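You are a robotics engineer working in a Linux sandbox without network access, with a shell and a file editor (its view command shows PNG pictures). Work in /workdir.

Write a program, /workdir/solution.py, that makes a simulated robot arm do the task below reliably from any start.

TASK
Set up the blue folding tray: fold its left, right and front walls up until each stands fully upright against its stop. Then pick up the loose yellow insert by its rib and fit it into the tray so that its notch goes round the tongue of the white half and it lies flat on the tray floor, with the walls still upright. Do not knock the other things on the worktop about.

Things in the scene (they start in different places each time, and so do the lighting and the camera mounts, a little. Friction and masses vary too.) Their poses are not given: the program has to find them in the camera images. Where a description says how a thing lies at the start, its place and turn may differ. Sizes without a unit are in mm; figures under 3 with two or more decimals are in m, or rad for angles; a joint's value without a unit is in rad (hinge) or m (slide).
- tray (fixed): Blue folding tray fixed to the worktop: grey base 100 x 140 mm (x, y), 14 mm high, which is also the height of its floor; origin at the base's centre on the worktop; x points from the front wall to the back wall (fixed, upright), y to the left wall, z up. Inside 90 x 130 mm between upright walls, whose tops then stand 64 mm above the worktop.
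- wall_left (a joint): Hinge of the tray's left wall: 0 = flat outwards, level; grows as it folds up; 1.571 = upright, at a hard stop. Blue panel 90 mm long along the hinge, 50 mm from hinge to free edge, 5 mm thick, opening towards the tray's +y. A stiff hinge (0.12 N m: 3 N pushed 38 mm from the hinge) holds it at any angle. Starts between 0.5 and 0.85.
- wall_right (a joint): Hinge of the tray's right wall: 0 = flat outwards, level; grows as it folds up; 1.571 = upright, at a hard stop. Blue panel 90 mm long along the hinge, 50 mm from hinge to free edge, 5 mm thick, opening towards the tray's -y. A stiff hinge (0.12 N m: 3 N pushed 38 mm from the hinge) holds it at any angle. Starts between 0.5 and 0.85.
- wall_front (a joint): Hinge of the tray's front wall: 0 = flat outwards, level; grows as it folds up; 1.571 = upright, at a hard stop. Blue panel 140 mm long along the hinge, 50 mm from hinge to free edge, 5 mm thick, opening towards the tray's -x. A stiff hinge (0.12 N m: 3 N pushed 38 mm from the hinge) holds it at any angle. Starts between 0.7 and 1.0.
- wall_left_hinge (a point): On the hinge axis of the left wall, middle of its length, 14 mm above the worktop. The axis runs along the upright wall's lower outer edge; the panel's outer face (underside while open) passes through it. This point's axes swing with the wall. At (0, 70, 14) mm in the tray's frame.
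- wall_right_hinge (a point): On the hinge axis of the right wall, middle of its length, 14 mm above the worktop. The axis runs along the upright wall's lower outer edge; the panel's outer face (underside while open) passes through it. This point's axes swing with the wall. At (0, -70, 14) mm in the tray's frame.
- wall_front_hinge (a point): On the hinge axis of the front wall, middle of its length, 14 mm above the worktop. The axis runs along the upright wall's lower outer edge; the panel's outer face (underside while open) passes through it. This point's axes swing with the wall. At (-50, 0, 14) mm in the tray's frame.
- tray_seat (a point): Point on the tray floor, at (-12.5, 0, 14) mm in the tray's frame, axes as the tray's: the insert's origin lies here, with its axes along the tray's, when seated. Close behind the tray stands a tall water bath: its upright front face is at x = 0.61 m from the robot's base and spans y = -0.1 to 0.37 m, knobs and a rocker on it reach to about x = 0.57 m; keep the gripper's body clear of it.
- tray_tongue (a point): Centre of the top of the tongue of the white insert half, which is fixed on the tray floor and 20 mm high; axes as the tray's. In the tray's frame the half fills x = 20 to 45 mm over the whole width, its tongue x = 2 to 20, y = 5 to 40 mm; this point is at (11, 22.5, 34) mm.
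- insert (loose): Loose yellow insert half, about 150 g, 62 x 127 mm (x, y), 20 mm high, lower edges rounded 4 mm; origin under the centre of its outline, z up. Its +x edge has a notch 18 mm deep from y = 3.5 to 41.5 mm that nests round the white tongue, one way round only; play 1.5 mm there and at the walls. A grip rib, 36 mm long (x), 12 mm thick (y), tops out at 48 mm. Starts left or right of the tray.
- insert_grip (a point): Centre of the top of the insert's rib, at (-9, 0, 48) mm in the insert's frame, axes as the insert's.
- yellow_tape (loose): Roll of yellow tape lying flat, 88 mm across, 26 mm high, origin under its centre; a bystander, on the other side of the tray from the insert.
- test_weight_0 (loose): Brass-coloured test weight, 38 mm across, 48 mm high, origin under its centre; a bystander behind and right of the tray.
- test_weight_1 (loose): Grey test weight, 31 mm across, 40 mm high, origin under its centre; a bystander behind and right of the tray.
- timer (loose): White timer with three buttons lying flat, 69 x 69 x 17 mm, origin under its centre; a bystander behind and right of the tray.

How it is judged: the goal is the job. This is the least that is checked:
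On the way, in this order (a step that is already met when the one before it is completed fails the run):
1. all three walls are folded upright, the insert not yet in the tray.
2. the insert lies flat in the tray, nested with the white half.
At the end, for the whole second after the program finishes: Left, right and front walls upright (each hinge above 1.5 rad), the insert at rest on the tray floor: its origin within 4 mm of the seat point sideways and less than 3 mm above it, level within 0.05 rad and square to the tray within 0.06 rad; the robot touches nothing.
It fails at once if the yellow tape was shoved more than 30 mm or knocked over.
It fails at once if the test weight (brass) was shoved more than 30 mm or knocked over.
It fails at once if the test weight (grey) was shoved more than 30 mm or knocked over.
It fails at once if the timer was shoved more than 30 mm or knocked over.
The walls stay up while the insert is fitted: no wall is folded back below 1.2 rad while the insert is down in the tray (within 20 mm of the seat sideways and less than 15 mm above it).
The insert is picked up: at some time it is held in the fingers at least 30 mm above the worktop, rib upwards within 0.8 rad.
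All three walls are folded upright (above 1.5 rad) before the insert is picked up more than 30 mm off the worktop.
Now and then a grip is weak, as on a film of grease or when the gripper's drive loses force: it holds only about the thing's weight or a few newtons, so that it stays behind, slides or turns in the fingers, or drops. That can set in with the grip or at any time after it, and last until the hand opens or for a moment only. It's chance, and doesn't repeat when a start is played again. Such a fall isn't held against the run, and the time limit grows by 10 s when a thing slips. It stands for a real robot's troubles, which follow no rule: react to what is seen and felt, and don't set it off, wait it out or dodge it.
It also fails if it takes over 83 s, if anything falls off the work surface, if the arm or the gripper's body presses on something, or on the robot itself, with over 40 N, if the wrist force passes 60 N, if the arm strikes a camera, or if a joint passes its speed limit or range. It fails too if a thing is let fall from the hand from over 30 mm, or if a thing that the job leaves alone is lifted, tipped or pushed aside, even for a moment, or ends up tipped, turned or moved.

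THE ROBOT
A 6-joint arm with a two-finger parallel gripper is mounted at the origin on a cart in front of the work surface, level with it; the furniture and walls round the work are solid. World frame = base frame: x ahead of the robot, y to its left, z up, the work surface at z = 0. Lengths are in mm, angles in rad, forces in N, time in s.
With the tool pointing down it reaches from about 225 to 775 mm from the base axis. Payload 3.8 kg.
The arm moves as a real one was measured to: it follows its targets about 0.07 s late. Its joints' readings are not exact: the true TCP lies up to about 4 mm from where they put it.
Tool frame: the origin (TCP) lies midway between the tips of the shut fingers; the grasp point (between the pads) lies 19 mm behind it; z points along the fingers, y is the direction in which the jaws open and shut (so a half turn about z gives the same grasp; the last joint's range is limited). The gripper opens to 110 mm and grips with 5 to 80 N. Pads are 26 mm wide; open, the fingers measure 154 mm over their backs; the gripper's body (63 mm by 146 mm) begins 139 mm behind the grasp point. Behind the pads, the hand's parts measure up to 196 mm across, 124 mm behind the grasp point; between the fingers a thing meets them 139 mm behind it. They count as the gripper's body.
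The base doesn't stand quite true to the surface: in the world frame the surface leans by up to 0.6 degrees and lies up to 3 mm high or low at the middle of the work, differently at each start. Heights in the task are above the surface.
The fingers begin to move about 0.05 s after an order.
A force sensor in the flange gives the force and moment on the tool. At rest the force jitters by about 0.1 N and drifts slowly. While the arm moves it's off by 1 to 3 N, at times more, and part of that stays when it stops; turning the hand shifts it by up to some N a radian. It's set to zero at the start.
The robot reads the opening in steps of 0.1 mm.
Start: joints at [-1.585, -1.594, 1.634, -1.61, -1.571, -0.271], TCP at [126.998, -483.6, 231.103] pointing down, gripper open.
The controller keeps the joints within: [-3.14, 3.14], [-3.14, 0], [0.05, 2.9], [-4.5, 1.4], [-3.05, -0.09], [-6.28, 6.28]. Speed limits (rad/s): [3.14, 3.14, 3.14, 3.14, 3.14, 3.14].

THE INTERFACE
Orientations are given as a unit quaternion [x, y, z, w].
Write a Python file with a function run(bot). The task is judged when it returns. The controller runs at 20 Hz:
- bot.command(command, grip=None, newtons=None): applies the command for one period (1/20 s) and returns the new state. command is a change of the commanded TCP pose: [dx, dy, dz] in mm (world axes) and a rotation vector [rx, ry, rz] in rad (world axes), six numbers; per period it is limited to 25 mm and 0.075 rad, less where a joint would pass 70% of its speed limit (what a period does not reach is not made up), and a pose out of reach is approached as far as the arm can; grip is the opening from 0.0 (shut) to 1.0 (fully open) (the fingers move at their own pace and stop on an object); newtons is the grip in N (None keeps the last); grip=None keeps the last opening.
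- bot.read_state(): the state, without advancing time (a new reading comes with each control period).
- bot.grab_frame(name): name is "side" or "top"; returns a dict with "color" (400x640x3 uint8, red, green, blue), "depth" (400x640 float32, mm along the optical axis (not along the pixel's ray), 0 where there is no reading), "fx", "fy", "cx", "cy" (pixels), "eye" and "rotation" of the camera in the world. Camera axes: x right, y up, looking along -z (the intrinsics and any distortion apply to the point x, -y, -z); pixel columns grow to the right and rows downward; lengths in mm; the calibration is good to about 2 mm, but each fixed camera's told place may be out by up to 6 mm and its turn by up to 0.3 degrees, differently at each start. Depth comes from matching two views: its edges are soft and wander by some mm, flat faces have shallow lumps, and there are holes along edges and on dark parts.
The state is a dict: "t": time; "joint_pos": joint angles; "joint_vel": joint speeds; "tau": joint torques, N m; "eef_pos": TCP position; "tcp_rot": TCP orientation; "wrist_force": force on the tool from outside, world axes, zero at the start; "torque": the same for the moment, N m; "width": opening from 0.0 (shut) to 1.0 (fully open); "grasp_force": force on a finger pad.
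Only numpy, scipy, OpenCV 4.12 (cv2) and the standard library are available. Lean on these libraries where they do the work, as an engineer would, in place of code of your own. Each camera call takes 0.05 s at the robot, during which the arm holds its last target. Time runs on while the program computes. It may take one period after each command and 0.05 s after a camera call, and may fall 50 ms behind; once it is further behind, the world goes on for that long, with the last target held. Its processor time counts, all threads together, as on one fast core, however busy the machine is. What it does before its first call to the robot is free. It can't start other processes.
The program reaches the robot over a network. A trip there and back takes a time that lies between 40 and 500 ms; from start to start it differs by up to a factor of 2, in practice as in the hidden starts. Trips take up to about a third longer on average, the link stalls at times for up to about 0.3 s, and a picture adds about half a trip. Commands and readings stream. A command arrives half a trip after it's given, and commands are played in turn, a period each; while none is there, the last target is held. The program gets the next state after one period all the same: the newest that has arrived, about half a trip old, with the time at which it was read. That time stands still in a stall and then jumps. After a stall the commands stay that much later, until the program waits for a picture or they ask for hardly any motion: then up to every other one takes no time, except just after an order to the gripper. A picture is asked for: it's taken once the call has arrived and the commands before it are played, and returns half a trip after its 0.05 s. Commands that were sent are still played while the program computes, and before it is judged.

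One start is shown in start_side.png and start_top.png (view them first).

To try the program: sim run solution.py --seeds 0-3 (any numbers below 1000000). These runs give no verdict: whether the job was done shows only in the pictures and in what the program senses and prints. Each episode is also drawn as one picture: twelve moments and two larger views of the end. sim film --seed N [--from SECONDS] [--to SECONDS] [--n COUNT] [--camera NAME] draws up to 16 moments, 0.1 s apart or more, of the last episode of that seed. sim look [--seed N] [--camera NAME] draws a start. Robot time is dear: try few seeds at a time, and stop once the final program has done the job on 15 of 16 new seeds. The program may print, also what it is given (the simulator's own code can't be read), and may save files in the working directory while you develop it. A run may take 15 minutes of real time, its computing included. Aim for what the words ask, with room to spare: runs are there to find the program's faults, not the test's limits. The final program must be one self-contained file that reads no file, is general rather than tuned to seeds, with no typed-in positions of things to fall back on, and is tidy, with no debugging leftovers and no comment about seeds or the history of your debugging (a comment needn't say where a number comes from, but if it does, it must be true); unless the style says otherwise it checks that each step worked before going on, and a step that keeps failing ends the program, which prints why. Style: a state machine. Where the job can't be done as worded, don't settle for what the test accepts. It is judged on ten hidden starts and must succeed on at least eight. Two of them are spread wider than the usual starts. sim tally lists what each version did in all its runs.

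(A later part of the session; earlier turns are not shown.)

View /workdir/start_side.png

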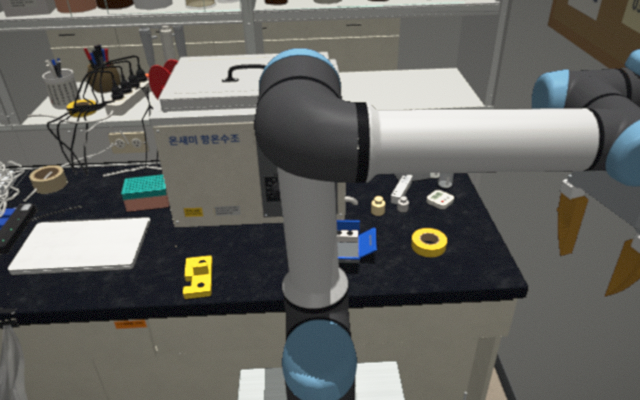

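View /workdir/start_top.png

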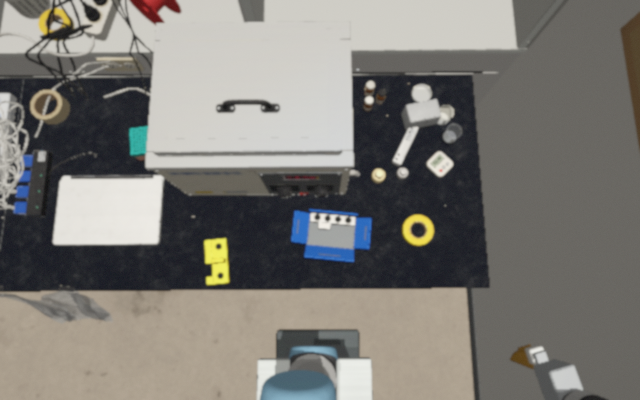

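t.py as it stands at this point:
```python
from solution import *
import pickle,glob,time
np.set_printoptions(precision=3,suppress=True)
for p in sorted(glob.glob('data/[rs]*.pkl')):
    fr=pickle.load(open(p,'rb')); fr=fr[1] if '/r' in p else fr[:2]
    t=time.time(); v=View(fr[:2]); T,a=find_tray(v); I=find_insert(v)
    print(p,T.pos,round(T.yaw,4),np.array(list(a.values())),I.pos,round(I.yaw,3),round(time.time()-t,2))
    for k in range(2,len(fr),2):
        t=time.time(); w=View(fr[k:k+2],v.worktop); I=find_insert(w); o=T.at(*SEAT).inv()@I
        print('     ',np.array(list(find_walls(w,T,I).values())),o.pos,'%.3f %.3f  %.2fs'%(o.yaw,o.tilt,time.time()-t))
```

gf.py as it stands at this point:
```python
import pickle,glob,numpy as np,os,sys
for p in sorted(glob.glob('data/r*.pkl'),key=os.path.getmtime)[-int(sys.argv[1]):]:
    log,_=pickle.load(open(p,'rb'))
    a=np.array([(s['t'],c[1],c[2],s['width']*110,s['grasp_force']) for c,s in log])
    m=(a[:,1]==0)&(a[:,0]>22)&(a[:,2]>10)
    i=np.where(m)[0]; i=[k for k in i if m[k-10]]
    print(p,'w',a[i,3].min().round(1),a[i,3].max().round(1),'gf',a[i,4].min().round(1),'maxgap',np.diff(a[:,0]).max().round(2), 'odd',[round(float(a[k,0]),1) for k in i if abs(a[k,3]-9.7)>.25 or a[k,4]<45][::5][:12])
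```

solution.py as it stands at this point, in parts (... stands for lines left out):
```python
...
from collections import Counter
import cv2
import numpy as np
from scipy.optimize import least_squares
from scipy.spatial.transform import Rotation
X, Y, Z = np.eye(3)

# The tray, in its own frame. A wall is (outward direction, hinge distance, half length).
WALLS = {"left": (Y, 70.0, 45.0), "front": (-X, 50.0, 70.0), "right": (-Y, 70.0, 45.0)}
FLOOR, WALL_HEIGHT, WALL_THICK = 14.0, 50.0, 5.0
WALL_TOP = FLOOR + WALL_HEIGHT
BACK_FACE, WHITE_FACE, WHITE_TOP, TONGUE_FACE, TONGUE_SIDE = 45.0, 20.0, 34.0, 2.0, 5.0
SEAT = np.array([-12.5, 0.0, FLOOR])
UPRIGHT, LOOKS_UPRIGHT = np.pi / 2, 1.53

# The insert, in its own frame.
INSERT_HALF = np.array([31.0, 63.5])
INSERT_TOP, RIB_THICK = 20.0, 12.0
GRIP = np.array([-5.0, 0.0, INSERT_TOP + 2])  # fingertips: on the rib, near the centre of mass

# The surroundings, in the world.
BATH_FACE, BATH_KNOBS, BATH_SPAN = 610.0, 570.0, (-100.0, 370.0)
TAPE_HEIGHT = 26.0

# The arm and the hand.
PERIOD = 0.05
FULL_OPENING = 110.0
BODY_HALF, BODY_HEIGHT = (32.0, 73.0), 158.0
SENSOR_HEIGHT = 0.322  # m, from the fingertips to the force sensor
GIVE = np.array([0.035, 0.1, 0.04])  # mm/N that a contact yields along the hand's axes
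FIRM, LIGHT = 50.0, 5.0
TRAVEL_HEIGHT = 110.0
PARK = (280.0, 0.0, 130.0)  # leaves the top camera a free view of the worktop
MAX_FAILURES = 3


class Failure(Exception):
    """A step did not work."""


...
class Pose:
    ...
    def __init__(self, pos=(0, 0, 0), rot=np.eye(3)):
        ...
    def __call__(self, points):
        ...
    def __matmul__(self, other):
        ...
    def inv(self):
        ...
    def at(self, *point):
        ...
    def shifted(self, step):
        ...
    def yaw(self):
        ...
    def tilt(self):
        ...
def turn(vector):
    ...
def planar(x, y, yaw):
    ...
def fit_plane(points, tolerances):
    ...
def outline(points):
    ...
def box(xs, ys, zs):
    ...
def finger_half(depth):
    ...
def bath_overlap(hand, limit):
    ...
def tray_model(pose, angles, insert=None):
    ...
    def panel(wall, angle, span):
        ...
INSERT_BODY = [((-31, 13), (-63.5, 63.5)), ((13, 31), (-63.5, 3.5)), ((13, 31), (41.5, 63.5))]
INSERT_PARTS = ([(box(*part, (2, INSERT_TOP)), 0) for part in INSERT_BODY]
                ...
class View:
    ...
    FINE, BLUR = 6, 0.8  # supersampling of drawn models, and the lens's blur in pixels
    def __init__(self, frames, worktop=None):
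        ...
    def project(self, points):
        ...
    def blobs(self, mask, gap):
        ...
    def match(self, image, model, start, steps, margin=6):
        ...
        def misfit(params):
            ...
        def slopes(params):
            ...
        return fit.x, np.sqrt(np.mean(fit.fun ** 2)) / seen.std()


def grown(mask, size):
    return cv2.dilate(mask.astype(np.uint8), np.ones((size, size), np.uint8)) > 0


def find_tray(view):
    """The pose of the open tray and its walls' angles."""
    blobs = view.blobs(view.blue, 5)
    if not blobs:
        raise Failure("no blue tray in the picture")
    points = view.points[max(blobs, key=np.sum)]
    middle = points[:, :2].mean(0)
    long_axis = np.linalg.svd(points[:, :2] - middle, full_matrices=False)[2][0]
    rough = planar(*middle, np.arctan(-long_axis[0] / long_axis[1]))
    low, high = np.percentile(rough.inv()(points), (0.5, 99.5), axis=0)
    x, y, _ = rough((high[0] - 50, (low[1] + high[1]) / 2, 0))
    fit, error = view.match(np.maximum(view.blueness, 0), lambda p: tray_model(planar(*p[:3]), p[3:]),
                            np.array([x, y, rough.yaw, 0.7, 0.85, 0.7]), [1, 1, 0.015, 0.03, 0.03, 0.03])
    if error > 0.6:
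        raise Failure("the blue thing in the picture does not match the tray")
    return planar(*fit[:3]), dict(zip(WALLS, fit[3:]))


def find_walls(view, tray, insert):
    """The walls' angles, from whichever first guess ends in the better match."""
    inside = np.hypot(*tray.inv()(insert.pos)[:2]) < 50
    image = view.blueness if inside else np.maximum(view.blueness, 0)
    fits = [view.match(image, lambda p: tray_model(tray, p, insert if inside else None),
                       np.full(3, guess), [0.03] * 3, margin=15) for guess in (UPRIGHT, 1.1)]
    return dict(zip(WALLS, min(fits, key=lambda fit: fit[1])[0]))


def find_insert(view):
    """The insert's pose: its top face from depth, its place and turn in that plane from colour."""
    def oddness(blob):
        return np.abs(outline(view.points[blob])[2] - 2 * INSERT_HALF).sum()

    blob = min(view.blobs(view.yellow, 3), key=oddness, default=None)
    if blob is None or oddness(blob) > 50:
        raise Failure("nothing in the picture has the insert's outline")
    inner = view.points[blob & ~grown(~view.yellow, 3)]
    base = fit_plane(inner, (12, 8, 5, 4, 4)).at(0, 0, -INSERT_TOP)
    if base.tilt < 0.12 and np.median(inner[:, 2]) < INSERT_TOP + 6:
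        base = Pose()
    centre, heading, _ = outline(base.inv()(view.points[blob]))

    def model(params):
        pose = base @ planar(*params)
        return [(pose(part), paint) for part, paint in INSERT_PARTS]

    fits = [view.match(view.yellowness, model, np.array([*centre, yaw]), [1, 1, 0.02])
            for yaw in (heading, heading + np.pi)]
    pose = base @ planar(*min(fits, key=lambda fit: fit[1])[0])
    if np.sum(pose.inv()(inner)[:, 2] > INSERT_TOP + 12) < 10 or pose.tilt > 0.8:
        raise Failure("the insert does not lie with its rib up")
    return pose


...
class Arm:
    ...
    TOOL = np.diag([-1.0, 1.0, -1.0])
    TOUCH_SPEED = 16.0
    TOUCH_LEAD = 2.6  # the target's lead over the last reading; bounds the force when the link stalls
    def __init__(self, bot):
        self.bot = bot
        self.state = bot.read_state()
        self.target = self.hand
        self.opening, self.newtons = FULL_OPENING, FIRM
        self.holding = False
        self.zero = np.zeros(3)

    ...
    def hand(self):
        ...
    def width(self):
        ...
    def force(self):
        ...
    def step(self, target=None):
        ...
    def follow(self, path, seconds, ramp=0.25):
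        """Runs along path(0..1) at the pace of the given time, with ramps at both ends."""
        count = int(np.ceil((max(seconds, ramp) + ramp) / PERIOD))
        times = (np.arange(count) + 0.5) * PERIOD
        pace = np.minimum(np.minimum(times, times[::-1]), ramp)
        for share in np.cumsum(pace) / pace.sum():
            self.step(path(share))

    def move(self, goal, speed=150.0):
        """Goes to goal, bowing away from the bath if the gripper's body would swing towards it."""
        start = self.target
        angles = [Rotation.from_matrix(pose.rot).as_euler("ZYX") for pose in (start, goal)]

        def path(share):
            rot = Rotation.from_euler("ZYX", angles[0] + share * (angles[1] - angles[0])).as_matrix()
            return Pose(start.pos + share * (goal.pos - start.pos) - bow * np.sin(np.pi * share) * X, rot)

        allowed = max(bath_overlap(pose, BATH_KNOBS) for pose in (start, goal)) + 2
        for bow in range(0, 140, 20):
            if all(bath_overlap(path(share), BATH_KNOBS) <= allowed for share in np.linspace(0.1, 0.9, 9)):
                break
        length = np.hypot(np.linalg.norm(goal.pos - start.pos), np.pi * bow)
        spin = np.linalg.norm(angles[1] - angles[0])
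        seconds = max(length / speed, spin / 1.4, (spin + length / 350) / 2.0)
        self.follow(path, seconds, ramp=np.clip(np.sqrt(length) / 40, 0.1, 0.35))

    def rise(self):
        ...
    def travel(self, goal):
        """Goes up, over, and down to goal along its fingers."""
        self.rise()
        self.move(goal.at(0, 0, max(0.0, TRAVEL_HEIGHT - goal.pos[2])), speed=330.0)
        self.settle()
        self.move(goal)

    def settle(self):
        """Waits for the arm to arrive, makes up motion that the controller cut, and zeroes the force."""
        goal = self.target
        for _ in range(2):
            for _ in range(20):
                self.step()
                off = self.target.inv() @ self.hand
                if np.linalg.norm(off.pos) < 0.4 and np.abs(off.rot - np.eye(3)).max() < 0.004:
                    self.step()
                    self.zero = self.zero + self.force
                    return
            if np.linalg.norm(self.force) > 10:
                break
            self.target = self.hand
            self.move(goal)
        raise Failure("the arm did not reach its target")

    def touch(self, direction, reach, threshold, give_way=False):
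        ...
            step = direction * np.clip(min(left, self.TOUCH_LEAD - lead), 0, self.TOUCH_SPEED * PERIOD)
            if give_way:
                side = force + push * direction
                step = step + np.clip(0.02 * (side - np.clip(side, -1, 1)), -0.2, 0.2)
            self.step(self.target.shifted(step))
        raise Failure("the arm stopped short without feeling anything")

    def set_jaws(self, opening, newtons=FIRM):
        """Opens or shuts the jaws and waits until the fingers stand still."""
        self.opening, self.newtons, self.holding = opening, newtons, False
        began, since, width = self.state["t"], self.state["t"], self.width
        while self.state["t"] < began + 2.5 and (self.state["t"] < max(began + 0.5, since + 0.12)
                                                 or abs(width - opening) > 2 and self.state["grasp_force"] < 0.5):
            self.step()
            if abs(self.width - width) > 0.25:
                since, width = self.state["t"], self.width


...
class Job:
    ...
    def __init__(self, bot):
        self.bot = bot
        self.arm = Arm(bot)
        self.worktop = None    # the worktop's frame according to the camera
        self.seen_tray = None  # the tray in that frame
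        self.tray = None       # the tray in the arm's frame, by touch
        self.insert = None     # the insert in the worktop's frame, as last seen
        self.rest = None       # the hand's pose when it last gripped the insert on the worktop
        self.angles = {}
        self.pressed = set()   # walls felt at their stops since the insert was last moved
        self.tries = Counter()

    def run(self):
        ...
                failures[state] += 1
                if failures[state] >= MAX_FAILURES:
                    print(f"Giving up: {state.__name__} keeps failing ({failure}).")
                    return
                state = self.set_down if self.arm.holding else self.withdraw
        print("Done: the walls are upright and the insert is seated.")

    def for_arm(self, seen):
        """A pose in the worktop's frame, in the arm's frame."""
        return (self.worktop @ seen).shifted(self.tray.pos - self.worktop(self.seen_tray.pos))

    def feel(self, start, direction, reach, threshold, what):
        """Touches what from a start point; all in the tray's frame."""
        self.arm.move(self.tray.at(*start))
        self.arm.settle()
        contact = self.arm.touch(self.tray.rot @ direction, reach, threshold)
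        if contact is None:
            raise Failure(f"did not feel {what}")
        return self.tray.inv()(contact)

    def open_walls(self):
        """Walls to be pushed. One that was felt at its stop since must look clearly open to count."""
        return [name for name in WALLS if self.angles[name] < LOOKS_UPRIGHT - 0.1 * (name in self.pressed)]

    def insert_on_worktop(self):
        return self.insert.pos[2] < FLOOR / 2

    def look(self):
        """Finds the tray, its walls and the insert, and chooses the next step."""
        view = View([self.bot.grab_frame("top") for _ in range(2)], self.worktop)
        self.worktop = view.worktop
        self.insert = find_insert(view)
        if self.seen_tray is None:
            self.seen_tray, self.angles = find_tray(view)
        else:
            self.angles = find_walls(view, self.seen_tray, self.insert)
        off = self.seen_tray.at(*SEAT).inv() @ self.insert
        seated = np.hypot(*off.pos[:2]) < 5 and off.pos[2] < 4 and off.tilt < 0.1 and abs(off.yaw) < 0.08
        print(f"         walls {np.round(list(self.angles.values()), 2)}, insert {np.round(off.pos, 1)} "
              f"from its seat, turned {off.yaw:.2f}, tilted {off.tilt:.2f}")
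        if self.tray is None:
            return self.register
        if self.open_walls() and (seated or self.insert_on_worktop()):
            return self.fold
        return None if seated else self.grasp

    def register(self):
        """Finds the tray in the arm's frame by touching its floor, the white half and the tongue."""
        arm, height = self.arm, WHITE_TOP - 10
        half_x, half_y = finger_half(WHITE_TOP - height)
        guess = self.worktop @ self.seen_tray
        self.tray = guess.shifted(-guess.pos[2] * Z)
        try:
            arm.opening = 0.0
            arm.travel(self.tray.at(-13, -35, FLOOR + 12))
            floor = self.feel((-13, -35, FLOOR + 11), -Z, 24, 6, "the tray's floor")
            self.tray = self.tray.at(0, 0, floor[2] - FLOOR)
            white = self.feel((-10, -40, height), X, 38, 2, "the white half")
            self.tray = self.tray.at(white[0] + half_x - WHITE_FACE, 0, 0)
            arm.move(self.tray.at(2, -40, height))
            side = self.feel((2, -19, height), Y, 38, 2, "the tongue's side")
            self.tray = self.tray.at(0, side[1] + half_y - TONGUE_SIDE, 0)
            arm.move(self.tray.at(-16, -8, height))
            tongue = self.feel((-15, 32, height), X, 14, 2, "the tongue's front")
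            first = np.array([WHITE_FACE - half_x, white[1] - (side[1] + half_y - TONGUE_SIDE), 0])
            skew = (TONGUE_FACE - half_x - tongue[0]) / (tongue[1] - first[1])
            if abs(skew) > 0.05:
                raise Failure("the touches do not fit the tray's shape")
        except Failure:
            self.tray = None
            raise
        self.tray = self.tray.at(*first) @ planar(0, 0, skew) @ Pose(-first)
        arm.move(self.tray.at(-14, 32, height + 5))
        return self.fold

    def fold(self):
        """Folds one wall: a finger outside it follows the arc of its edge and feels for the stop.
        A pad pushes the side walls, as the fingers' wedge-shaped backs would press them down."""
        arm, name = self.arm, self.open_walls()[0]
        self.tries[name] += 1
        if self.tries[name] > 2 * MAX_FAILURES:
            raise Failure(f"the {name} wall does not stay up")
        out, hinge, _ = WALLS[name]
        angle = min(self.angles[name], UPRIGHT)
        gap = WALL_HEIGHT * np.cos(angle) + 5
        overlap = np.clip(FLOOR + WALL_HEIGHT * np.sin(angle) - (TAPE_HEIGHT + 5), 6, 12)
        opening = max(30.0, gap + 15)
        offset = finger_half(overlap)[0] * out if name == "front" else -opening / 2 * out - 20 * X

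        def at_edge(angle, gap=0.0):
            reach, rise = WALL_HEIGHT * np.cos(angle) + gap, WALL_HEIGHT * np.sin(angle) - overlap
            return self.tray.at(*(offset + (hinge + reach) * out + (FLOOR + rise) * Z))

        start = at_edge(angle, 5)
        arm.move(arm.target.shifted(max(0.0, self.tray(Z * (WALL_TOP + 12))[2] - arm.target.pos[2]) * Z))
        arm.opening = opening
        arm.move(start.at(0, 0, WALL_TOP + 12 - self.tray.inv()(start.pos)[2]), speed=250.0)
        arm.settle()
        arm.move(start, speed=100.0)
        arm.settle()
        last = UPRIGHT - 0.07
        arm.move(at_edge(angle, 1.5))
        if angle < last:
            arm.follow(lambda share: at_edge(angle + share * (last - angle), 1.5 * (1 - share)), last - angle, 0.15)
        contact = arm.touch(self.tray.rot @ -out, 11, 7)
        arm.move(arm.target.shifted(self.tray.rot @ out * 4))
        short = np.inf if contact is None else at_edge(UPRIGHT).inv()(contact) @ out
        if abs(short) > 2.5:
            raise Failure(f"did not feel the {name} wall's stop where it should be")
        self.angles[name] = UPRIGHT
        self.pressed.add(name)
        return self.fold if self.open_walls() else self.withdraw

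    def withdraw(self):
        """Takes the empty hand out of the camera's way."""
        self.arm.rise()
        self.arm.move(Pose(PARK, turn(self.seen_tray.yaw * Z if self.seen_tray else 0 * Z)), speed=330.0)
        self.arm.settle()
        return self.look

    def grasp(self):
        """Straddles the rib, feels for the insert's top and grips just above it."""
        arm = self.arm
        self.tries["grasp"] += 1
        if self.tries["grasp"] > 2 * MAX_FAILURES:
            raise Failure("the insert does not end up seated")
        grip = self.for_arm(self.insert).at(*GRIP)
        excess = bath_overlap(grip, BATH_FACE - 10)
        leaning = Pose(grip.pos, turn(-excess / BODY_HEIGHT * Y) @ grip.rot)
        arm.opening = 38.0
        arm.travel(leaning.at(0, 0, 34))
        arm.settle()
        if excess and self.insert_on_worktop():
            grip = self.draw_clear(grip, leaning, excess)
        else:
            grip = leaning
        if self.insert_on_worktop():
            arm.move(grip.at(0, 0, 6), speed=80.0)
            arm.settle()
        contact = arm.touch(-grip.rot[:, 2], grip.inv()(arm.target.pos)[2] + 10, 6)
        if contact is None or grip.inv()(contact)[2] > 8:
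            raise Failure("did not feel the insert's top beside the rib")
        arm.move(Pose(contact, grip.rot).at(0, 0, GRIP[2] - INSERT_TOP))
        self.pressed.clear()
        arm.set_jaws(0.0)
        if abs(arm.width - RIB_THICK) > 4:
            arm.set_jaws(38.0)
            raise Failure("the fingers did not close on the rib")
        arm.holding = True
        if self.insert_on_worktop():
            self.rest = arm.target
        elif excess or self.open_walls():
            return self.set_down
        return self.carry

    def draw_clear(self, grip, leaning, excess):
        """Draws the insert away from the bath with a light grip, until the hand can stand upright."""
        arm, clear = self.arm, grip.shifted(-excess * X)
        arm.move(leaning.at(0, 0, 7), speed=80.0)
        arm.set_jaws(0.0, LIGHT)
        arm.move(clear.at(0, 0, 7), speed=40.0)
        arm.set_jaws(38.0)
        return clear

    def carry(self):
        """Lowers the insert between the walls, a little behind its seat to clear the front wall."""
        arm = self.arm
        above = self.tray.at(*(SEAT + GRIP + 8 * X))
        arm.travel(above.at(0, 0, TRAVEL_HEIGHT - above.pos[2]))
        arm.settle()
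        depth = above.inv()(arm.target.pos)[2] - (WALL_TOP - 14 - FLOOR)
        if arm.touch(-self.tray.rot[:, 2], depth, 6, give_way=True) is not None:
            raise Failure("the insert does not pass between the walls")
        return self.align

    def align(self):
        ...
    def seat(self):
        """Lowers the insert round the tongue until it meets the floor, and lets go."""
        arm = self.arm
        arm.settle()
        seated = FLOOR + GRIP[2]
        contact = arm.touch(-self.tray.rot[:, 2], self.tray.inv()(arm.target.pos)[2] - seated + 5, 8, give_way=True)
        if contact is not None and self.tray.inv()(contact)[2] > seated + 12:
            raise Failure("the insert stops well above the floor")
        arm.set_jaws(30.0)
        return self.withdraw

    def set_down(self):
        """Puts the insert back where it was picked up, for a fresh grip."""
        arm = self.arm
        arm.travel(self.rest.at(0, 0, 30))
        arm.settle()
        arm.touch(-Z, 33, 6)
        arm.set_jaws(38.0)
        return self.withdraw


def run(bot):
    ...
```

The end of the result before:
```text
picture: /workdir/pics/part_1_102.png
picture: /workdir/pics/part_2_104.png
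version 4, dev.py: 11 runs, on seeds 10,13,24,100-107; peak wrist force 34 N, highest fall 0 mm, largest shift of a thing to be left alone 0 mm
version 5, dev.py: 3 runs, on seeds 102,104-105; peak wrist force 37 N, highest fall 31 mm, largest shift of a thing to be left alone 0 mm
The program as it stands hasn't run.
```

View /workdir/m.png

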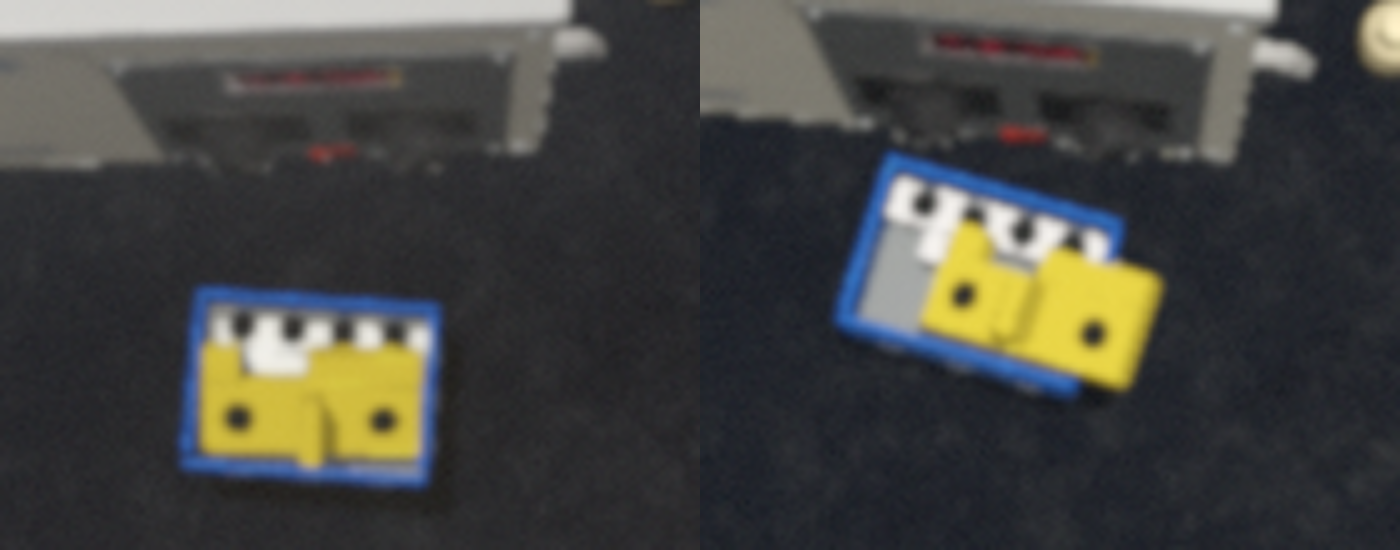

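```bash
cd /workdir; python3 - <<'E'
s=open('solution.py').read()
def rep(a,b):
    global s
    assert s.count(a)==1,a
    s=s.replace(a,b)
def between(a,b,new):
    global s
    i=s.index(a); j=s.index(b,i); s=s[:i]+new+s[j:]
rep("UPRIGHT, LOOKS_UPRIGHT = np.pi / 2, 1.53\n","""UPRIGHT = np.pi / 2
LOOKS_UPRIGHT = 1.53   # a wall that looks lower than this gets pushed
NEARLY_UPRIGHT = 1.40  # a wall this high can wait until the insert is seated
""")
rep("TRAVEL_HEIGHT = 110.0","TRAVEL_HEIGHT = 114.0")
rep("MAX_FAILURES = 3","\nMAX_FAILURES = 4  # of one state\nMAX_LOOKS = 12")
rep("inside = np.hypot(*tray.inv()(insert.pos)[:2]) < 50","inside = not on_worktop(insert)")
rep("def find_tray(view):",'''def on_worktop(insert):
    return insert.pos[2] < FLOOR / 2


def find_tray(view):''')
between("    def insert_on_worktop","    def look","")
s=s.replace("self.insert_on_worktop()","on_worktop(self.insert)")
between("    fits = [view.match(view.yellowness","        raise Failure(\"the insert does not lie",'''    image = view.yellowness * grown(blob, 7)
    fits = [view.match(image, model, np.array([*centre, yaw]), [1, 1, 0.02]) for yaw in (heading, heading + np.pi)]
    pose = base @ planar(*min(fits, key=lambda fit: fit[1])[0])
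    local = pose.inv()(view.points[grown(blob, 3) & view.low])
    rib = (np.abs(local[:, 0] + 9) < 20) & (np.abs(local[:, 1]) < 12) & (local[:, 2] > INSERT_TOP + 12)
    if rib.sum() < 10 or pose.tilt > 0.8:
''')
between("    def move(self, goal","    def settle",'''    def path_to(self, goal, bow=0.0):
        """The way from the target to goal, bowed towards the robot by bow; the hand never winds up."""
        start = self.target
        first, last = (Rotation.from_matrix(pose.rot).as_euler("ZYX") for pose in (start, goal))

        def path(share):
            rot = Rotation.from_euler("ZYX", first + share * (last - first)).as_matrix()
            return Pose(start.pos + share * (goal.pos - start.pos) - bow * np.sin(np.pi * share) * X, rot)

        return path, np.hypot(np.linalg.norm(goal.pos - start.pos), np.pi * bow), np.linalg.norm(last - first)

    def move(self, goal, speed=150.0, bow=0.0):
        path, length, spin = self.path_to(goal, bow)
        seconds = max(length / speed, spin / 1.4, (spin + length / 350) / 2.0)
        self.follow(path, seconds, ramp=np.clip(np.sqrt(length) / 40, 0.1, 0.35))

    def travel(self, goal):
        """Goes up, over, and down to goal along the fingers, keeping the gripper's body off the bath."""
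        self.move(self.target.shifted(max(0.0, TRAVEL_HEIGHT - self.target.pos[2]) * Z))
        above = goal.at(0, 0, max(0.0, TRAVEL_HEIGHT - goal.pos[2]))
        allowed = max(bath_overlap(pose, BATH_KNOBS) for pose in (self.target, above)) + 2
        for bow in range(0, 140, 20):
            path = self.path_to(above, bow)[0]
            if all(bath_overlap(path(share), BATH_KNOBS) <= allowed for share in np.linspace(0.1, 0.9, 9)):
                break
        self.move(above, 330.0, bow)
        self.settle()
        if goal.pos[2] < TRAVEL_HEIGHT:
            self.move(goal)
            self.settle()

''')
between("        self.tries = Counter()","    def for_arm",'''        self.registered = False

    def run(self):
        state, visits, failures = self.look, Counter(), Counter()
        while state:
            name = state.__name__
            visits[name] += 1
            if visits["look"] > MAX_LOOKS:
                print("Giving up: the steps run, but the tray does not end up folded with the insert seated.")
                return
            print(f"{self.arm.state['t']:5.1f} s  {name}")
            try:
                state = state()
            except Failure as failure:
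                print(f"         {name} failed: {failure}")
                failures[name] += 1
                if failures[name] >= MAX_FAILURES:
                    print(f"Giving up: {name} keeps failing ({failure}).")
                    return
                state = self.set_down if self.arm.holding else self.withdraw
        print("Done: the walls are upright and the insert is seated.")

''')
between("    def open_walls","    def look",'''    def open_walls(self):
        """The walls that need a push; one that was just felt at its stop must look clearly open."""
        return [name for name in WALLS
                if self.angles[name] < (NEARLY_UPRIGHT if name in self.pressed else LOOKS_UPRIGHT)]

''')
rep('''        if self.seen_tray is None:
            self.seen_tray, self.angles = find_tray(view)
        else:
            self.angles = find_walls(view, self.seen_tray, self.insert)
''','''        if not self.registered:
            self.seen_tray, self.angles = find_tray(view)
            return self.register
        self.angles = find_walls(view, self.seen_tray, self.insert)
''')
rep('''        if self.tray is None:
            return self.register
''','')
between("        try:\n            arm.opening = 0.0","    def fold",'''        arm.opening = 0.0
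        arm.travel(self.tray.at(-13, -35, FLOOR + 12))
        floor = self.feel((-13, -35, FLOOR + 12), -Z, 25, FIRM_TOUCH, "the tray's floor")
        self.tray = self.tray.at(0, 0, floor[2] - FLOOR)
        white = self.feel((-10, -38, height), X, 38, SOFT_TOUCH, "the white half")
        self.tray = self.tray.at(white[0] + half_x - WHITE_FACE, 0, 0)
        pivot = self.tray((WHITE_FACE - half_x, white[1], 0))
        arm.move(self.tray.at(2, -38, height))
        side = self.feel((2, -22, height), Y, 40, SOFT_TOUCH, "the tongue's side")
        self.tray = self.tray.at(0, side[1] + half_y - TONGUE_SIDE, 0)
        arm.move(self.tray.at(-16, -8, height))
        tongue = self.feel((-15, 32, height), X, 14, SOFT_TOUCH, "the tongue's front")
        pivot = self.tray.inv()(pivot)
        skew = (TONGUE_FACE - half_x - tongue[0]) / (tongue[1] - pivot[1])
        if abs(skew) > 0.05:
            raise Failure("the touches do not fit the tray's shape")
        self.tray = self.tray.at(*pivot) @ planar(0, 0, skew) @ Pose(-pivot)
        self.registered = True
        arm.move(self.tray.at(-14, 32, height + 5))
        return self.fold if self.open_walls() else self.withdraw

''')
rep("FIRM, LIGHT = 50.0, 5.0\n","FIRM_GRIP, LIGHT_GRIP = 50.0, 5.0\nFIRM_TOUCH, SOFT_TOUCH = 7.0, 2.0  # thresholds; the soft one only suits sideways touches\n")
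s=s.replace("FULL_OPENING, FIRM\n","FULL_OPENING, FIRM_GRIP\n").replace("newtons=FIRM)","newtons=FIRM_GRIP)").replace("0.0, LIGHT)","0.0, LIGHT_GRIP)")
between("        self.tries[name] += 1","        out, hinge, _ = WALLS","")
between('        self.tries["grasp"] += 1',"        grip = self.for_arm","")
rep('''        angle = min(self.angles[name], UPRIGHT)
''','''        angle = min(self.angles[name], UPRIGHT)
        if angle < 0.2:
            raise Failure(f"the {name} wall lies too flat to get a finger behind it")
''')
rep("-out, 11, 7)","-out, 11, FIRM_TOUCH)"); rep("+ 10, 6)","+ 10, FIRM_TOUCH)"); rep("depth, 6, give","depth, FIRM_TOUCH, give")
rep("X, 18, 2, ","X, 18, SOFT_TOUCH, "); rep("arm.touch(-Z, 33, 6)","arm.touch(-Z, 33, FIRM_TOUCH)")
rep('''        contact = arm.touch(-self.tray.rot[:, 2], self.tray.inv()(arm.target.pos)[2] - seated + 5, 8, give_way=True)
''','''        reach = self.tray.inv()(arm.target.pos)[2] - seated + 5
        contact = arm.touch(-self.tray.rot[:, 2], reach, FIRM_TOUCH, give_way=True)
''')
between("        self.arm.rise()","        return self.look",'''        self.arm.travel(Pose(PARK, turn(self.seen_tray.yaw * Z) if self.seen_tray else np.eye(3)))
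''')
rep('''        arm.travel(leaning.at(0, 0, 34))
        arm.settle()
''','''        arm.travel(leaning.at(0, 0, 34))
''')
rep("elif excess or self.open_walls():","elif excess or min(self.angles.values()) < NEARLY_UPRIGHT:")
rep('''        above = self.tray.at(*(SEAT + GRIP + 8 * X))
        arm.travel(above.at(0, 0, TRAVEL_HEIGHT - above.pos[2]))
        arm.settle()
        depth = above.inv()(arm.target.pos)[2] - (WALL_TOP - 14 - FLOOR)
''','''        between_walls = self.tray.at(*(SEAT + GRIP + (8, 0, WALL_HEIGHT - 14)))
        depth = TRAVEL_HEIGHT + 1 - between_walls.pos[2]
        arm.travel(between_walls.at(0, 0, depth))
''')
rep('''        arm.travel(self.rest.at(0, 0, 30))
        arm.settle()
''','''        arm.travel(self.rest.at(0, 0, 30))
''')
rep('''        arm.holding = True
        if on_worktop(self.insert):
            self.rest = arm.target
''','''        arm.holding = True
        if on_worktop(self.insert):
            self.rest = self.rest or arm.target
''')
rep("when it last gripped","when it first gripped")
rep("where it was picked up, for","where it was first picked up, for")
open('solution.py','w').write(s)
E
cat > t.py <<'E'
import solution
from solution import *
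import pickle,glob,time
np.set_printoptions(precision=2,suppress=True)
src=open('solution.py').read().replace("    if rib.sum() < 10","    print('   rib',rib.sum(),'odd',round(oddness(blob)),[round(float(f[1]),2) for f in fits],end=' ')\n    if rib.sum() < 10").replace("    if error > 0.6","    print('trayerr %.2f'%error,end=' ')\n    if error > 0.6")
exec(src)
for p in sorted(glob.glob('data/r*.pkl')):
    log,fr=pickle.load(open(p,'rb'))
    v=View(fr[:2]); T,a=find_tray(v); I=find_insert(v)
    print(p,np.array(list(a.values())),np.array(list(find_walls(v,T,I).values())))
    for k in range(4,len(fr),2):
        w=View(fr[k:k+2],v.worktop); I=find_insert(w); o=T.at(*SEAT).inv()@I
        print('     ',np.array(list(find_walls(w,T,I).values())),o.pos,'%.3f %.3f'%(o.yaw,o.tilt))
    # Fz excursions during slow descents
    worst=0;z0=None;run=[]
    for c,s in log:
        d=np.array(c[0][:3])
        if -0.81<d[2]<-0.2 and np.linalg.norm(d)<.85: run.append(s['wrist_force'][2])
        else:
            if len(run)>8: worst=max(worst,max(run[:-3])-z0)
            run=[]; z0=s['wrist_force'][2]
    print('   Fz excursion %.1f'%worst)
E
python3 t.py
```

```text
trayerr 0.20    rib 70 odd 17 [0.26, 0.47] data/r31037.pkl [0.54 0.97 0.59] [0.54 0.97 0.7 ]
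   rib 66 odd 5 [0.37, 0.6]       [1.57 1.57 1.57] [-0.83 -0.66  0.17] -0.005 0.037
   Fz excursion 1.8
trayerr 0.13    rib 48 odd 13 [0.26, 0.5] data/r31953.pkl [0.51 1.01 0.73] [0.51 1.01 0.74]
   rib 57 odd 6 [0.34, 0.59]       [1.57 1.56 1.57] [-0.77 -0.11 -0.04] -0.004 0.035
   Fz excursion 1.6
trayerr 0.14    rib 67 odd 11 [0.27, 0.52] data/r32853.pkl [0.71 0.94 0.59] [0.71 0.94 0.59]
   rib 61 odd 6 [0.35, 0.6]       [1.56 1.56 1.57] [-0.1   0.01  0.82] 0.004 0.038
   Fz excursion 1.6
trayerr 0.13    rib 66 odd 16 [0.47, 0.24] data/r33215.pkl [0.63 0.74 0.58] [0.65 0.75 0.58]
   rib 65 odd 16 [0.47, 0.24]       [1.56 1.56 1.56] [ -47.01 -497.21  -14.  ] -2.295 0.000
   rib 65 odd 5 [0.34, 0.59]       [1.56 1.56 1.56] [-0.09 -0.15  0.63] -0.001 0.030
   Fz excursion 2.0
trayerr 0.15    rib 66 odd 18 [0.26, 0.49] data/r33323.pkl [0.81 0.77 0.82] [0.82 0.76 0.83]
   rib 56 odd 3 [0.35, 0.61]       [1.55 1.56 1.56] [ 0.05 -0.25  0.47] -0.002 0.014
   Fz excursion 1.2
trayerr 0.12    rib 66 odd 14 [0.5, 0.26] data/r33391.pkl [0.69 0.86 0.59] [0.69 0.86 0.59]
   rib 74 odd 16 [0.5, 0.32]       [1.54 1.57 1.53] [  4.24 -42.28  40.02] -0.051 0.351
   rib 65 odd 6 [0.57, 0.32]       [1.57 1.56 1.56] [ 0.   -0.29 -0.24] -0.005 0.015
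   Fz excursion 1.5
trayerr 0.13    rib 65 odd 16 [0.28, 0.55] data/r34237.pkl [0.73 1.01 0.62] [0.74 1.01 0.62]
   rib 65 odd 5 [0.6, 0.37]       [1.58 1.57 1.57] [0.06 0.59 0.13] -0.005 0.018
   Fz excursion 2.1
trayerr 0.14    rib 58 odd 18 [0.53, 0.27] data/r34544.pkl [0.68 0.94 0.67] [0.69 0.94 0.67]
   rib 56 odd 16 [0.53, 0.27]       [1.56 1.56 1.56] [ 53.06 280.46 -14.  ] -1.491 0.000
   rib 65 odd 6 [0.36, 0.61]       [1.56 1.56 1.56] [-0.08 -0.76 -0.13] -0.000 0.015
   Fz excursion 1.4
trayerr 0.12    rib 59 odd 16 [0.47, 0.24] data/r35065.pkl [0.88 0.92 0.79] [0.88 0.92 0.79]
   rib 59 odd 5 [0.32, 0.57]       [1.56 1.58 1.57] [-0.21  1.1  -0.21] 0.006 0.026
   Fz excursion 1.5
trayerr 0.14    rib 60 odd 14 [0.5, 0.27] data/r35809.pkl [0.7  0.77 0.57] [0.72 0.76 0.58]
   rib 69 odd 9 [0.56, 0.39]       [1.53 1.51 1.56] [10.5   1.63 16.88] 0.021 0.445
   rib 58 odd 17 [0.5, 0.28]       [1.56 1.52 1.57] [-14.37 187.43 -14.  ] -1.211 0.000
   rib 57 odd 15 [0.51, 0.28]       [1.56 1.58 1.57] [-14.34 187.49 -14.  ] -1.211 0.000
   rib 60 odd 4 [0.58, 0.33]       [1.55 1.57 1.57] [-0.43 -1.33  0.18] -0.000 0.023
   Fz excursion 3.3
trayerr 0.12    rib 69 odd 13 [0.25, 0.47] data/r36029.pkl [0.87 0.91 0.55] [0.87 0.91 0.55]
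   rib 70 odd 5 [0.57, 0.33]       [1.58 1.56 1.57] [ 0.62 -0.42  0.52] -0.007 0.015
   Fz excursion 1.1
trayerr 0.13    rib 66 odd 12 [0.5, 0.25] data/r36321.pkl [0.81 0.99 0.72] [0.81 0.98 0.73]
   rib 58 odd 4 [0.36, 0.59]       [1.57 1.57 1.56] [-0.23 -0.44 -0.34] -0.003 0.016
   rib 53 odd 4 [0.36, 0.6]       [1.57 1.57 1.56] [-0.17 -0.26 -0.54] -0.003 0.020
   rib 55 odd 4 [0.35, 0.59]       [1.57 1.57 1.56] [-0.63 -0.18 -0.12] -0.002 0.031
   Fz excursion 2.4
```

```bash
cd /workdir; sed -n '/^class Arm/,$p' solution.py; awk 'length>120' solution.py; sim run solution.py --seeds 20; sim run solution.py --seeds 23
```

```text
class Arm:
    """Moves the hand: a frame at the TCP with z up the fingers and y across the jaws."""
    TOOL = np.diag([-1.0, 1.0, -1.0])
    TOUCH_SPEED = 16.0
    TOUCH_LEAD = 2.6  # the target's lead over the last reading; bounds the force when the link stalls

    def __init__(self, bot):
        self.bot = bot
        self.state = bot.read_state()
        self.target = self.hand
        self.opening, self.newtons = FULL_OPENING, FIRM_GRIP
        self.holding = False
        self.zero = np.zeros(3)

    @property
    def hand(self):
        return Pose(self.state["eef_pos"], Rotation.from_quat(self.state["tcp_rot"]).as_matrix() @ self.TOOL)

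    @property
    def width(self):
        return self.state["width"] * FULL_OPENING

    @property
    def force(self):
        """Force on the fingertips; sideways it comes from the moment, which is far less noisy."""
        moment = np.asarray(self.state["torque"]) / SENSOR_HEIGHT
        return np.array([-moment[1], moment[0], self.state["wrist_force"][2]]) - self.zero

    def step(self, target=None):
        target = target or self.target
        spin = Rotation.from_matrix(target.rot @ self.target.rot.T).as_rotvec()
        self.state = self.bot.command([*(target.pos - self.target.pos), *spin],
                                      self.opening / FULL_OPENING, self.newtons)
        self.target = target
        if self.holding and self.width < RIB_THICK / 2:
            self.holding = False
            raise Failure("the insert slipped out of the fingers")

    def follow(self, path, seconds, ramp=0.25):
        """Runs along path(0..1) at the pace of the given time, with ramps at both ends."""
        count = int(np.ceil((max(seconds, ramp) + ramp) / PERIOD))
        times = (np.arange(count) + 0.5) * PERIOD
        pace = np.minimum(np.minimum(times, times[::-1]), ramp)
        for share in np.cumsum(pace) / pace.sum():
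            self.step(path(share))

    def path_to(self, goal, bow=0.0):
        """The way from the target to goal, bowed towards the robot by bow; the hand never winds up."""
        start = self.target
        first, last = (Rotation.from_matrix(pose.rot).as_euler("ZYX") for pose in (start, goal))

        def path(share):
            rot = Rotation.from_euler("ZYX", first + share * (last - first)).as_matrix()
            return Pose(start.pos + share * (goal.pos - start.pos) - bow * np.sin(np.pi * share) * X, rot)

        return path, np.hypot(np.linalg.norm(goal.pos - start.pos), np.pi * bow), np.linalg.norm(last - first)

    def move(self, goal, speed=150.0, bow=0.0):
        path, length, spin = self.path_to(goal, bow)
        seconds = max(length / speed, spin / 1.4, (spin + length / 350) / 2.0)
        self.follow(path, seconds, ramp=np.clip(np.sqrt(length) / 40, 0.1, 0.35))

    def travel(self, goal):
        """Goes up, over, and down to goal along the fingers, keeping the gripper's body off the bath."""
        self.move(self.target.shifted(max(0.0, TRAVEL_HEIGHT - self.target.pos[2]) * Z))
        above = goal.at(0, 0, max(0.0, TRAVEL_HEIGHT - goal.pos[2]))
        allowed = max(bath_overlap(pose, BATH_KNOBS) for pose in (self.target, above)) + 2
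        for bow in range(0, 140, 20):
            path = self.path_to(above, bow)[0]
            if all(bath_overlap(path(share), BATH_KNOBS) <= allowed for share in np.linspace(0.1, 0.9, 9)):
                break
        self.move(above, 330.0, bow)
        self.settle()
        if goal.pos[2] < TRAVEL_HEIGHT:
            self.move(goal)
            self.settle()

    def settle(self):
        """Waits for the arm to arrive, makes up motion that the controller cut, and zeroes the force."""
        goal = self.target
        for _ in range(2):
            for _ in range(20):
                self.step()
                off = self.target.inv() @ self.hand
                if np.linalg.norm(off.pos) < 0.4 and np.abs(off.rot - np.eye(3)).max() < 0.004:
                    self.step()
                    self.zero = self.zero + self.force
                    return
            if np.linalg.norm(self.force) > 10:
                break
            self.target = self.hand
            self.move(goal)
        raise Failure("the arm did not reach its target")

    def touch(self, direction, reach, threshold, give_way=False):
        """Creeps along direction until it meets threshold newtons. Returns where the TCP would just
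        touch, or None if the way was free. With give_way it also drifts along with sideways forces."""
        start = self.target.pos
        for _ in range(int(4 * reach / self.TOUCH_SPEED / PERIOD) + 20):
            force, pos = self.force, self.hand.pos
            push = -force @ direction
            if push > threshold:
                contact = pos - direction * push * (GIVE @ (direction @ self.target.rot) ** 2)
                self.step(self.target.shifted(direction * ((contact - self.target.pos) @ direction)))
                return contact
            left = reach - (self.target.pos - start) @ direction
            lead = (self.target.pos - pos) @ direction
            if left + lead < 0.5:
                return None
            step = direction * np.clip(min(left, self.TOUCH_LEAD - lead), 0, self.TOUCH_SPEED * PERIOD)
            if give_way:
                side = force + push * direction
                step = step + np.clip(0.02 * (side - np.clip(side, -1, 1)), -0.2, 0.2)
            self.step(self.target.shifted(step))
        raise Failure("the arm stopped short without feeling anything")

    def set_jaws(self, opening, newtons=FIRM_GRIP):
        """Opens or shuts the jaws and waits until the fingers stand still."""
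        self.opening, self.newtons, self.holding = opening, newtons, False
        began, since, width = self.state["t"], self.state["t"], self.width
        while self.state["t"] < began + 2.5 and (self.state["t"] < max(began + 0.5, since + 0.12)
                                                 or abs(width - opening) > 2 and self.state["grasp_force"] < 0.5):
            self.step()
            if abs(self.width - width) > 0.25:
                since, width = self.state["t"], self.width


# ---------------------------------------------------------------- the job

class Job:
    """The state machine. Each state is a method that returns the next state, or None when done."""

    def __init__(self, bot):
        self.bot = bot
        self.arm = Arm(bot)
        self.worktop = None    # the worktop's frame according to the camera
        self.seen_tray = None  # the tray in that frame
        self.tray = None       # the tray in the arm's frame, by touch
        self.insert = None     # the insert in the worktop's frame, as last seen
        self.rest = None       # the hand's pose when it first gripped the insert on the worktop
        self.angles = {}
        self.pressed = set()   # walls felt at their stops since the insert was last moved
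        self.registered = False

    def run(self):
        state, visits, failures = self.look, Counter(), Counter()
        while state:
            name = state.__name__
            visits[name] += 1
            if visits["look"] > MAX_LOOKS:
                print("Giving up: the steps run, but the tray does not end up folded with the insert seated.")
                return
            print(f"{self.arm.state['t']:5.1f} s  {name}")
            try:
                state = state()
            except Failure as failure:
                print(f"         {name} failed: {failure}")
                failures[name] += 1
                if failures[name] >= MAX_FAILURES:
                    print(f"Giving up: {name} keeps failing ({failure}).")
                    return
                state = self.set_down if self.arm.holding else self.withdraw
        print("Done: the walls are upright and the insert is seated.")

    def for_arm(self, seen):
        """A pose in the worktop's frame, in the arm's frame."""
        return (self.worktop @ seen).shifted(self.tray.pos - self.worktop(self.seen_tray.pos))

    def feel(self, start, direction, reach, threshold, what):
        """Touches what from a start point; all in the tray's frame."""
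        self.arm.move(self.tray.at(*start))
        self.arm.settle()
        contact = self.arm.touch(self.tray.rot @ direction, reach, threshold)
        if contact is None:
            raise Failure(f"did not feel {what}")
        return self.tray.inv()(contact)

    def open_walls(self):
        """The walls that need a push; one that was just felt at its stop must look clearly open."""
        return [name for name in WALLS
                if self.angles[name] < (NEARLY_UPRIGHT if name in self.pressed else LOOKS_UPRIGHT)]

    def look(self):
        """Finds the tray, its walls and the insert, and chooses the next step."""
        view = View([self.bot.grab_frame("top") for _ in range(2)], self.worktop)
        self.worktop = view.worktop
        self.insert = find_insert(view)
        if not self.registered:
            self.seen_tray, self.angles = find_tray(view)
            return self.register
        self.angles = find_walls(view, self.seen_tray, self.insert)
        off = self.seen_tray.at(*SEAT).inv() @ self.insert
        seated = np.hypot(*off.pos[:2]) < 5 and off.pos[2] < 4 and off.tilt < 0.1 and abs(off.yaw) < 0.08
        print(f"         walls {np.round(list(self.angles.values()), 2)}, insert {np.round(off.pos, 1)} "
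              f"from its seat, turned {off.yaw:.2f}, tilted {off.tilt:.2f}")
        if self.open_walls() and (seated or on_worktop(self.insert)):
            return self.fold
        return None if seated else self.grasp

    def register(self):
        """Finds the tray in the arm's frame by touching its floor, the white half and the tongue."""
        arm, height = self.arm, WHITE_TOP - 10
        half_x, half_y = finger_half(WHITE_TOP - height)
        guess = self.worktop @ self.seen_tray
        self.tray = guess.shifted(-guess.pos[2] * Z)
        arm.opening = 0.0
        arm.travel(self.tray.at(-13, -35, FLOOR + 12))
        floor = self.feel((-13, -35, FLOOR + 12), -Z, 25, FIRM_TOUCH, "the tray's floor")
        self.tray = self.tray.at(0, 0, floor[2] - FLOOR)
        white = self.feel((-10, -38, height), X, 38, SOFT_TOUCH, "the white half")
        self.tray = self.tray.at(white[0] + half_x - WHITE_FACE, 0, 0)
        pivot = self.tray((WHITE_FACE - half_x, white[1], 0))
        arm.move(self.tray.at(2, -38, height))
        side = self.feel((2, -22, height), Y, 40, SOFT_TOUCH, "the tongue's side")
        self.tray = self.tray.at(0, side[1] + half_y - TONGUE_SIDE, 0)
        arm.move(self.tray.at(-16, -8, height))
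        tongue = self.feel((-15, 32, height), X, 14, SOFT_TOUCH, "the tongue's front")
        pivot = self.tray.inv()(pivot)
        skew = (TONGUE_FACE - half_x - tongue[0]) / (tongue[1] - pivot[1])
        if abs(skew) > 0.05:
            raise Failure("the touches do not fit the tray's shape")
        self.tray = self.tray.at(*pivot) @ planar(0, 0, skew) @ Pose(-pivot)
        self.registered = True
        arm.move(self.tray.at(-14, 32, height + 5))
        return self.fold if self.open_walls() else self.withdraw

    def fold(self):
        """Folds one wall: a finger outside it follows the arc of its edge and feels for the stop.
        A pad pushes the side walls, as the fingers' wedge-shaped backs would press them down."""
        arm, name = self.arm, self.open_walls()[0]
        out, hinge, _ = WALLS[name]
        angle = min(self.angles[name], UPRIGHT)
        if angle < 0.2:
            raise Failure(f"the {name} wall lies too flat to get a finger behind it")
        gap = WALL_HEIGHT * np.cos(angle) + 5
        overlap = np.clip(FLOOR + WALL_HEIGHT * np.sin(angle) - (TAPE_HEIGHT + 5), 6, 12)
        opening = max(30.0, gap + 15)
        offset = finger_half(overlap)[0] * out if name == "front" else -opening / 2 * out - 20 * X

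        def at_edge(angle, gap=0.0):
            reach, rise = WALL_HEIGHT * np.cos(angle) + gap, WALL_HEIGHT * np.sin(angle) - overlap
            return self.tray.at(*(offset + (hinge + reach) * out + (FLOOR + rise) * Z))

        start = at_edge(angle, 5)
        arm.move(arm.target.shifted(max(0.0, self.tray(Z * (WALL_TOP + 12))[2] - arm.target.pos[2]) * Z))
        arm.opening = opening
        arm.move(start.at(0, 0, WALL_TOP + 12 - self.tray.inv()(start.pos)[2]), speed=250.0)
        arm.settle()
        arm.move(start, speed=100.0)
        arm.settle()
        last = UPRIGHT - 0.07
        arm.move(at_edge(angle, 1.5))
        if angle < last:
            arm.follow(lambda share: at_edge(angle + share * (last - angle), 1.5 * (1 - share)), last - angle, 0.15)
        contact = arm.touch(self.tray.rot @ -out, 11, FIRM_TOUCH)
        arm.move(arm.target.shifted(self.tray.rot @ out * 4))
        short = np.inf if contact is None else at_edge(UPRIGHT).inv()(contact) @ out
        if abs(short) > 2.5:
            raise Failure(f"did not feel the {name} wall's stop where it should be")
        self.angles[name] = UPRIGHT
        self.pressed.add(name)
        return self.fold if self.open_walls() else self.withdraw

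    def withdraw(self):
        """Takes the empty hand out of the camera's way."""
        self.arm.travel(Pose(PARK, turn(self.seen_tray.yaw * Z) if self.seen_tray else np.eye(3)))
        return self.look

    def grasp(self):
        """Straddles the rib, feels for the insert's top and grips just above it."""
        arm = self.arm
        grip = self.for_arm(self.insert).at(*GRIP)
        excess = bath_overlap(grip, BATH_FACE - 10)
        leaning = Pose(grip.pos, turn(-excess / BODY_HEIGHT * Y) @ grip.rot)
        arm.opening = 38.0
        arm.travel(leaning.at(0, 0, 34))
        if excess and on_worktop(self.insert):
            grip = self.draw_clear(grip, leaning, excess)
        else:
            grip = leaning
        if on_worktop(self.insert):
            arm.move(grip.at(0, 0, 6), speed=80.0)
            arm.settle()
        contact = arm.touch(-grip.rot[:, 2], grip.inv()(arm.target.pos)[2] + 10, FIRM_TOUCH)
        if contact is None or grip.inv()(contact)[2] > 8:
            raise Failure("did not feel the insert's top beside the rib")
        arm.move(Pose(contact, grip.rot).at(0, 0, GRIP[2] - INSERT_TOP))
        self.pressed.clear()
        arm.set_jaws(0.0)
        if abs(arm.width - RIB_THICK) > 4:
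            arm.set_jaws(38.0)
            raise Failure("the fingers did not close on the rib")
        arm.holding = True
        if on_worktop(self.insert):
            self.rest = self.rest or arm.target
        elif excess or min(self.angles.values()) < NEARLY_UPRIGHT:
            return self.set_down
        return self.carry

    def draw_clear(self, grip, leaning, excess):
        """Draws the insert away from the bath with a light grip, until the hand can stand upright."""
        arm, clear = self.arm, grip.shifted(-excess * X)
        arm.move(leaning.at(0, 0, 7), speed=80.0)
        arm.set_jaws(0.0, LIGHT_GRIP)
        arm.move(clear.at(0, 0, 7), speed=40.0)
        arm.set_jaws(38.0)
        return clear

    def carry(self):
        """Lowers the insert between the walls, a little behind its seat to clear the front wall."""
        arm = self.arm
        between_walls = self.tray.at(*(SEAT + GRIP + (8, 0, WALL_HEIGHT - 14)))
        depth = TRAVEL_HEIGHT + 1 - between_walls.pos[2]
        arm.travel(between_walls.at(0, 0, depth))
        if arm.touch(-self.tray.rot[:, 2], depth, FIRM_TOUCH, give_way=True) is not None:
            raise Failure("the insert does not pass between the walls")
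        return self.align

    def align(self):
        """Touches the fixed back wall with the insert to learn where the fingers hold it."""
        arm = self.arm
        travel = BACK_FACE - (SEAT[0] + INSERT_HALF[0])
        _, y, z = self.tray.inv()(arm.target.pos)
        expected = SEAT[0] + GRIP[0] + travel
        contact = self.feel((expected - 8, y, z), X, 18, SOFT_TOUCH, "the back wall with the insert")
        if contact[0] < expected - 7.5:
            raise Failure("the insert has moved in the fingers")
        arm.move(self.tray.at(contact[0] - travel, y, z), speed=80.0)
        return self.seat

    def seat(self):
        """Lowers the insert round the tongue until it meets the floor, and lets go."""
        arm = self.arm
        arm.settle()
        seated = FLOOR + GRIP[2]
        reach = self.tray.inv()(arm.target.pos)[2] - seated + 5
        contact = arm.touch(-self.tray.rot[:, 2], reach, FIRM_TOUCH, give_way=True)
        if contact is not None and self.tray.inv()(contact)[2] > seated + 12:
            raise Failure("the insert stops well above the floor")
        arm.set_jaws(30.0)
        return self.withdraw

    def set_down(self):
        """Puts the insert back where it was first picked up, for a fresh grip."""
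        arm = self.arm
        arm.travel(self.rest.at(0, 0, 30))
        arm.touch(-Z, 33, FIRM_TOUCH)
        arm.set_jaws(38.0)
        return self.withdraw


def run(bot):
    Job(bot).run()
seed 20: ran (44.61 s, 1.26 s of it while the program computed)
  peaks (forces smoothed over 0.04 s; joint_speed as a share of its limit): {'wrist_N': 29.38, 'joint_speed': 0.5}
  printed:
      0.0 s  look
      0.0 s  register
     11.0 s  fold
     14.7 s  fold
     18.3 s  fold
     22.4 s  withdraw
     24.3 s  look
             walls [1.6  1.57 1.54], insert [  56.6 -201.4  -14. ] from its seat, turned 2.14, tilted 0.00
     24.3 s  grasp
     30.3 s  carry
     36.1 s  align
     37.7 s  seat
     40.8 s  withdraw
     42.7 s  look
             walls [1.59 1.6  1.53], insert [-0.4  1.1  0.5] from its seat, turned -0.00, tilted 0.05
    Done: the walls are upright and the insert is seated.
seed 20 drawn, picture: /workdir/pics/film_23_20.png
1 run
seed 23: ran (44.94 s, 1.09 s of it while the program computed)
  peaks (forces smoothed over 0.04 s; joint_speed as a share of its limit): {'wrist_N': 25.94, 'joint_speed': 0.57}
  printed:
      0.0 s  look
      0.0 s  register
     10.7 s  fold
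     14.6 s  fold
     18.2 s  fold
     21.9 s  withdraw
     23.8 s  look
             walls [1.55 1.58 1.61], insert [-106.5 -406.3  -14. ] from its seat, turned 2.82, tilted 0.00
     23.8 s  grasp
     30.0 s  carry
     36.1 s  align
     38.0 s  seat
     41.0 s  withdraw
     43.1 s  look
             walls [1.54 1.59 1.6 ], insert [ 1.8  0.7 -1.5] from its seat, turned 0.01, tilted 0.02
    Done: the walls are upright and the insert is seated.
seed 23 drawn, picture: /workdir/pics/film_24_23.png
1 run
```

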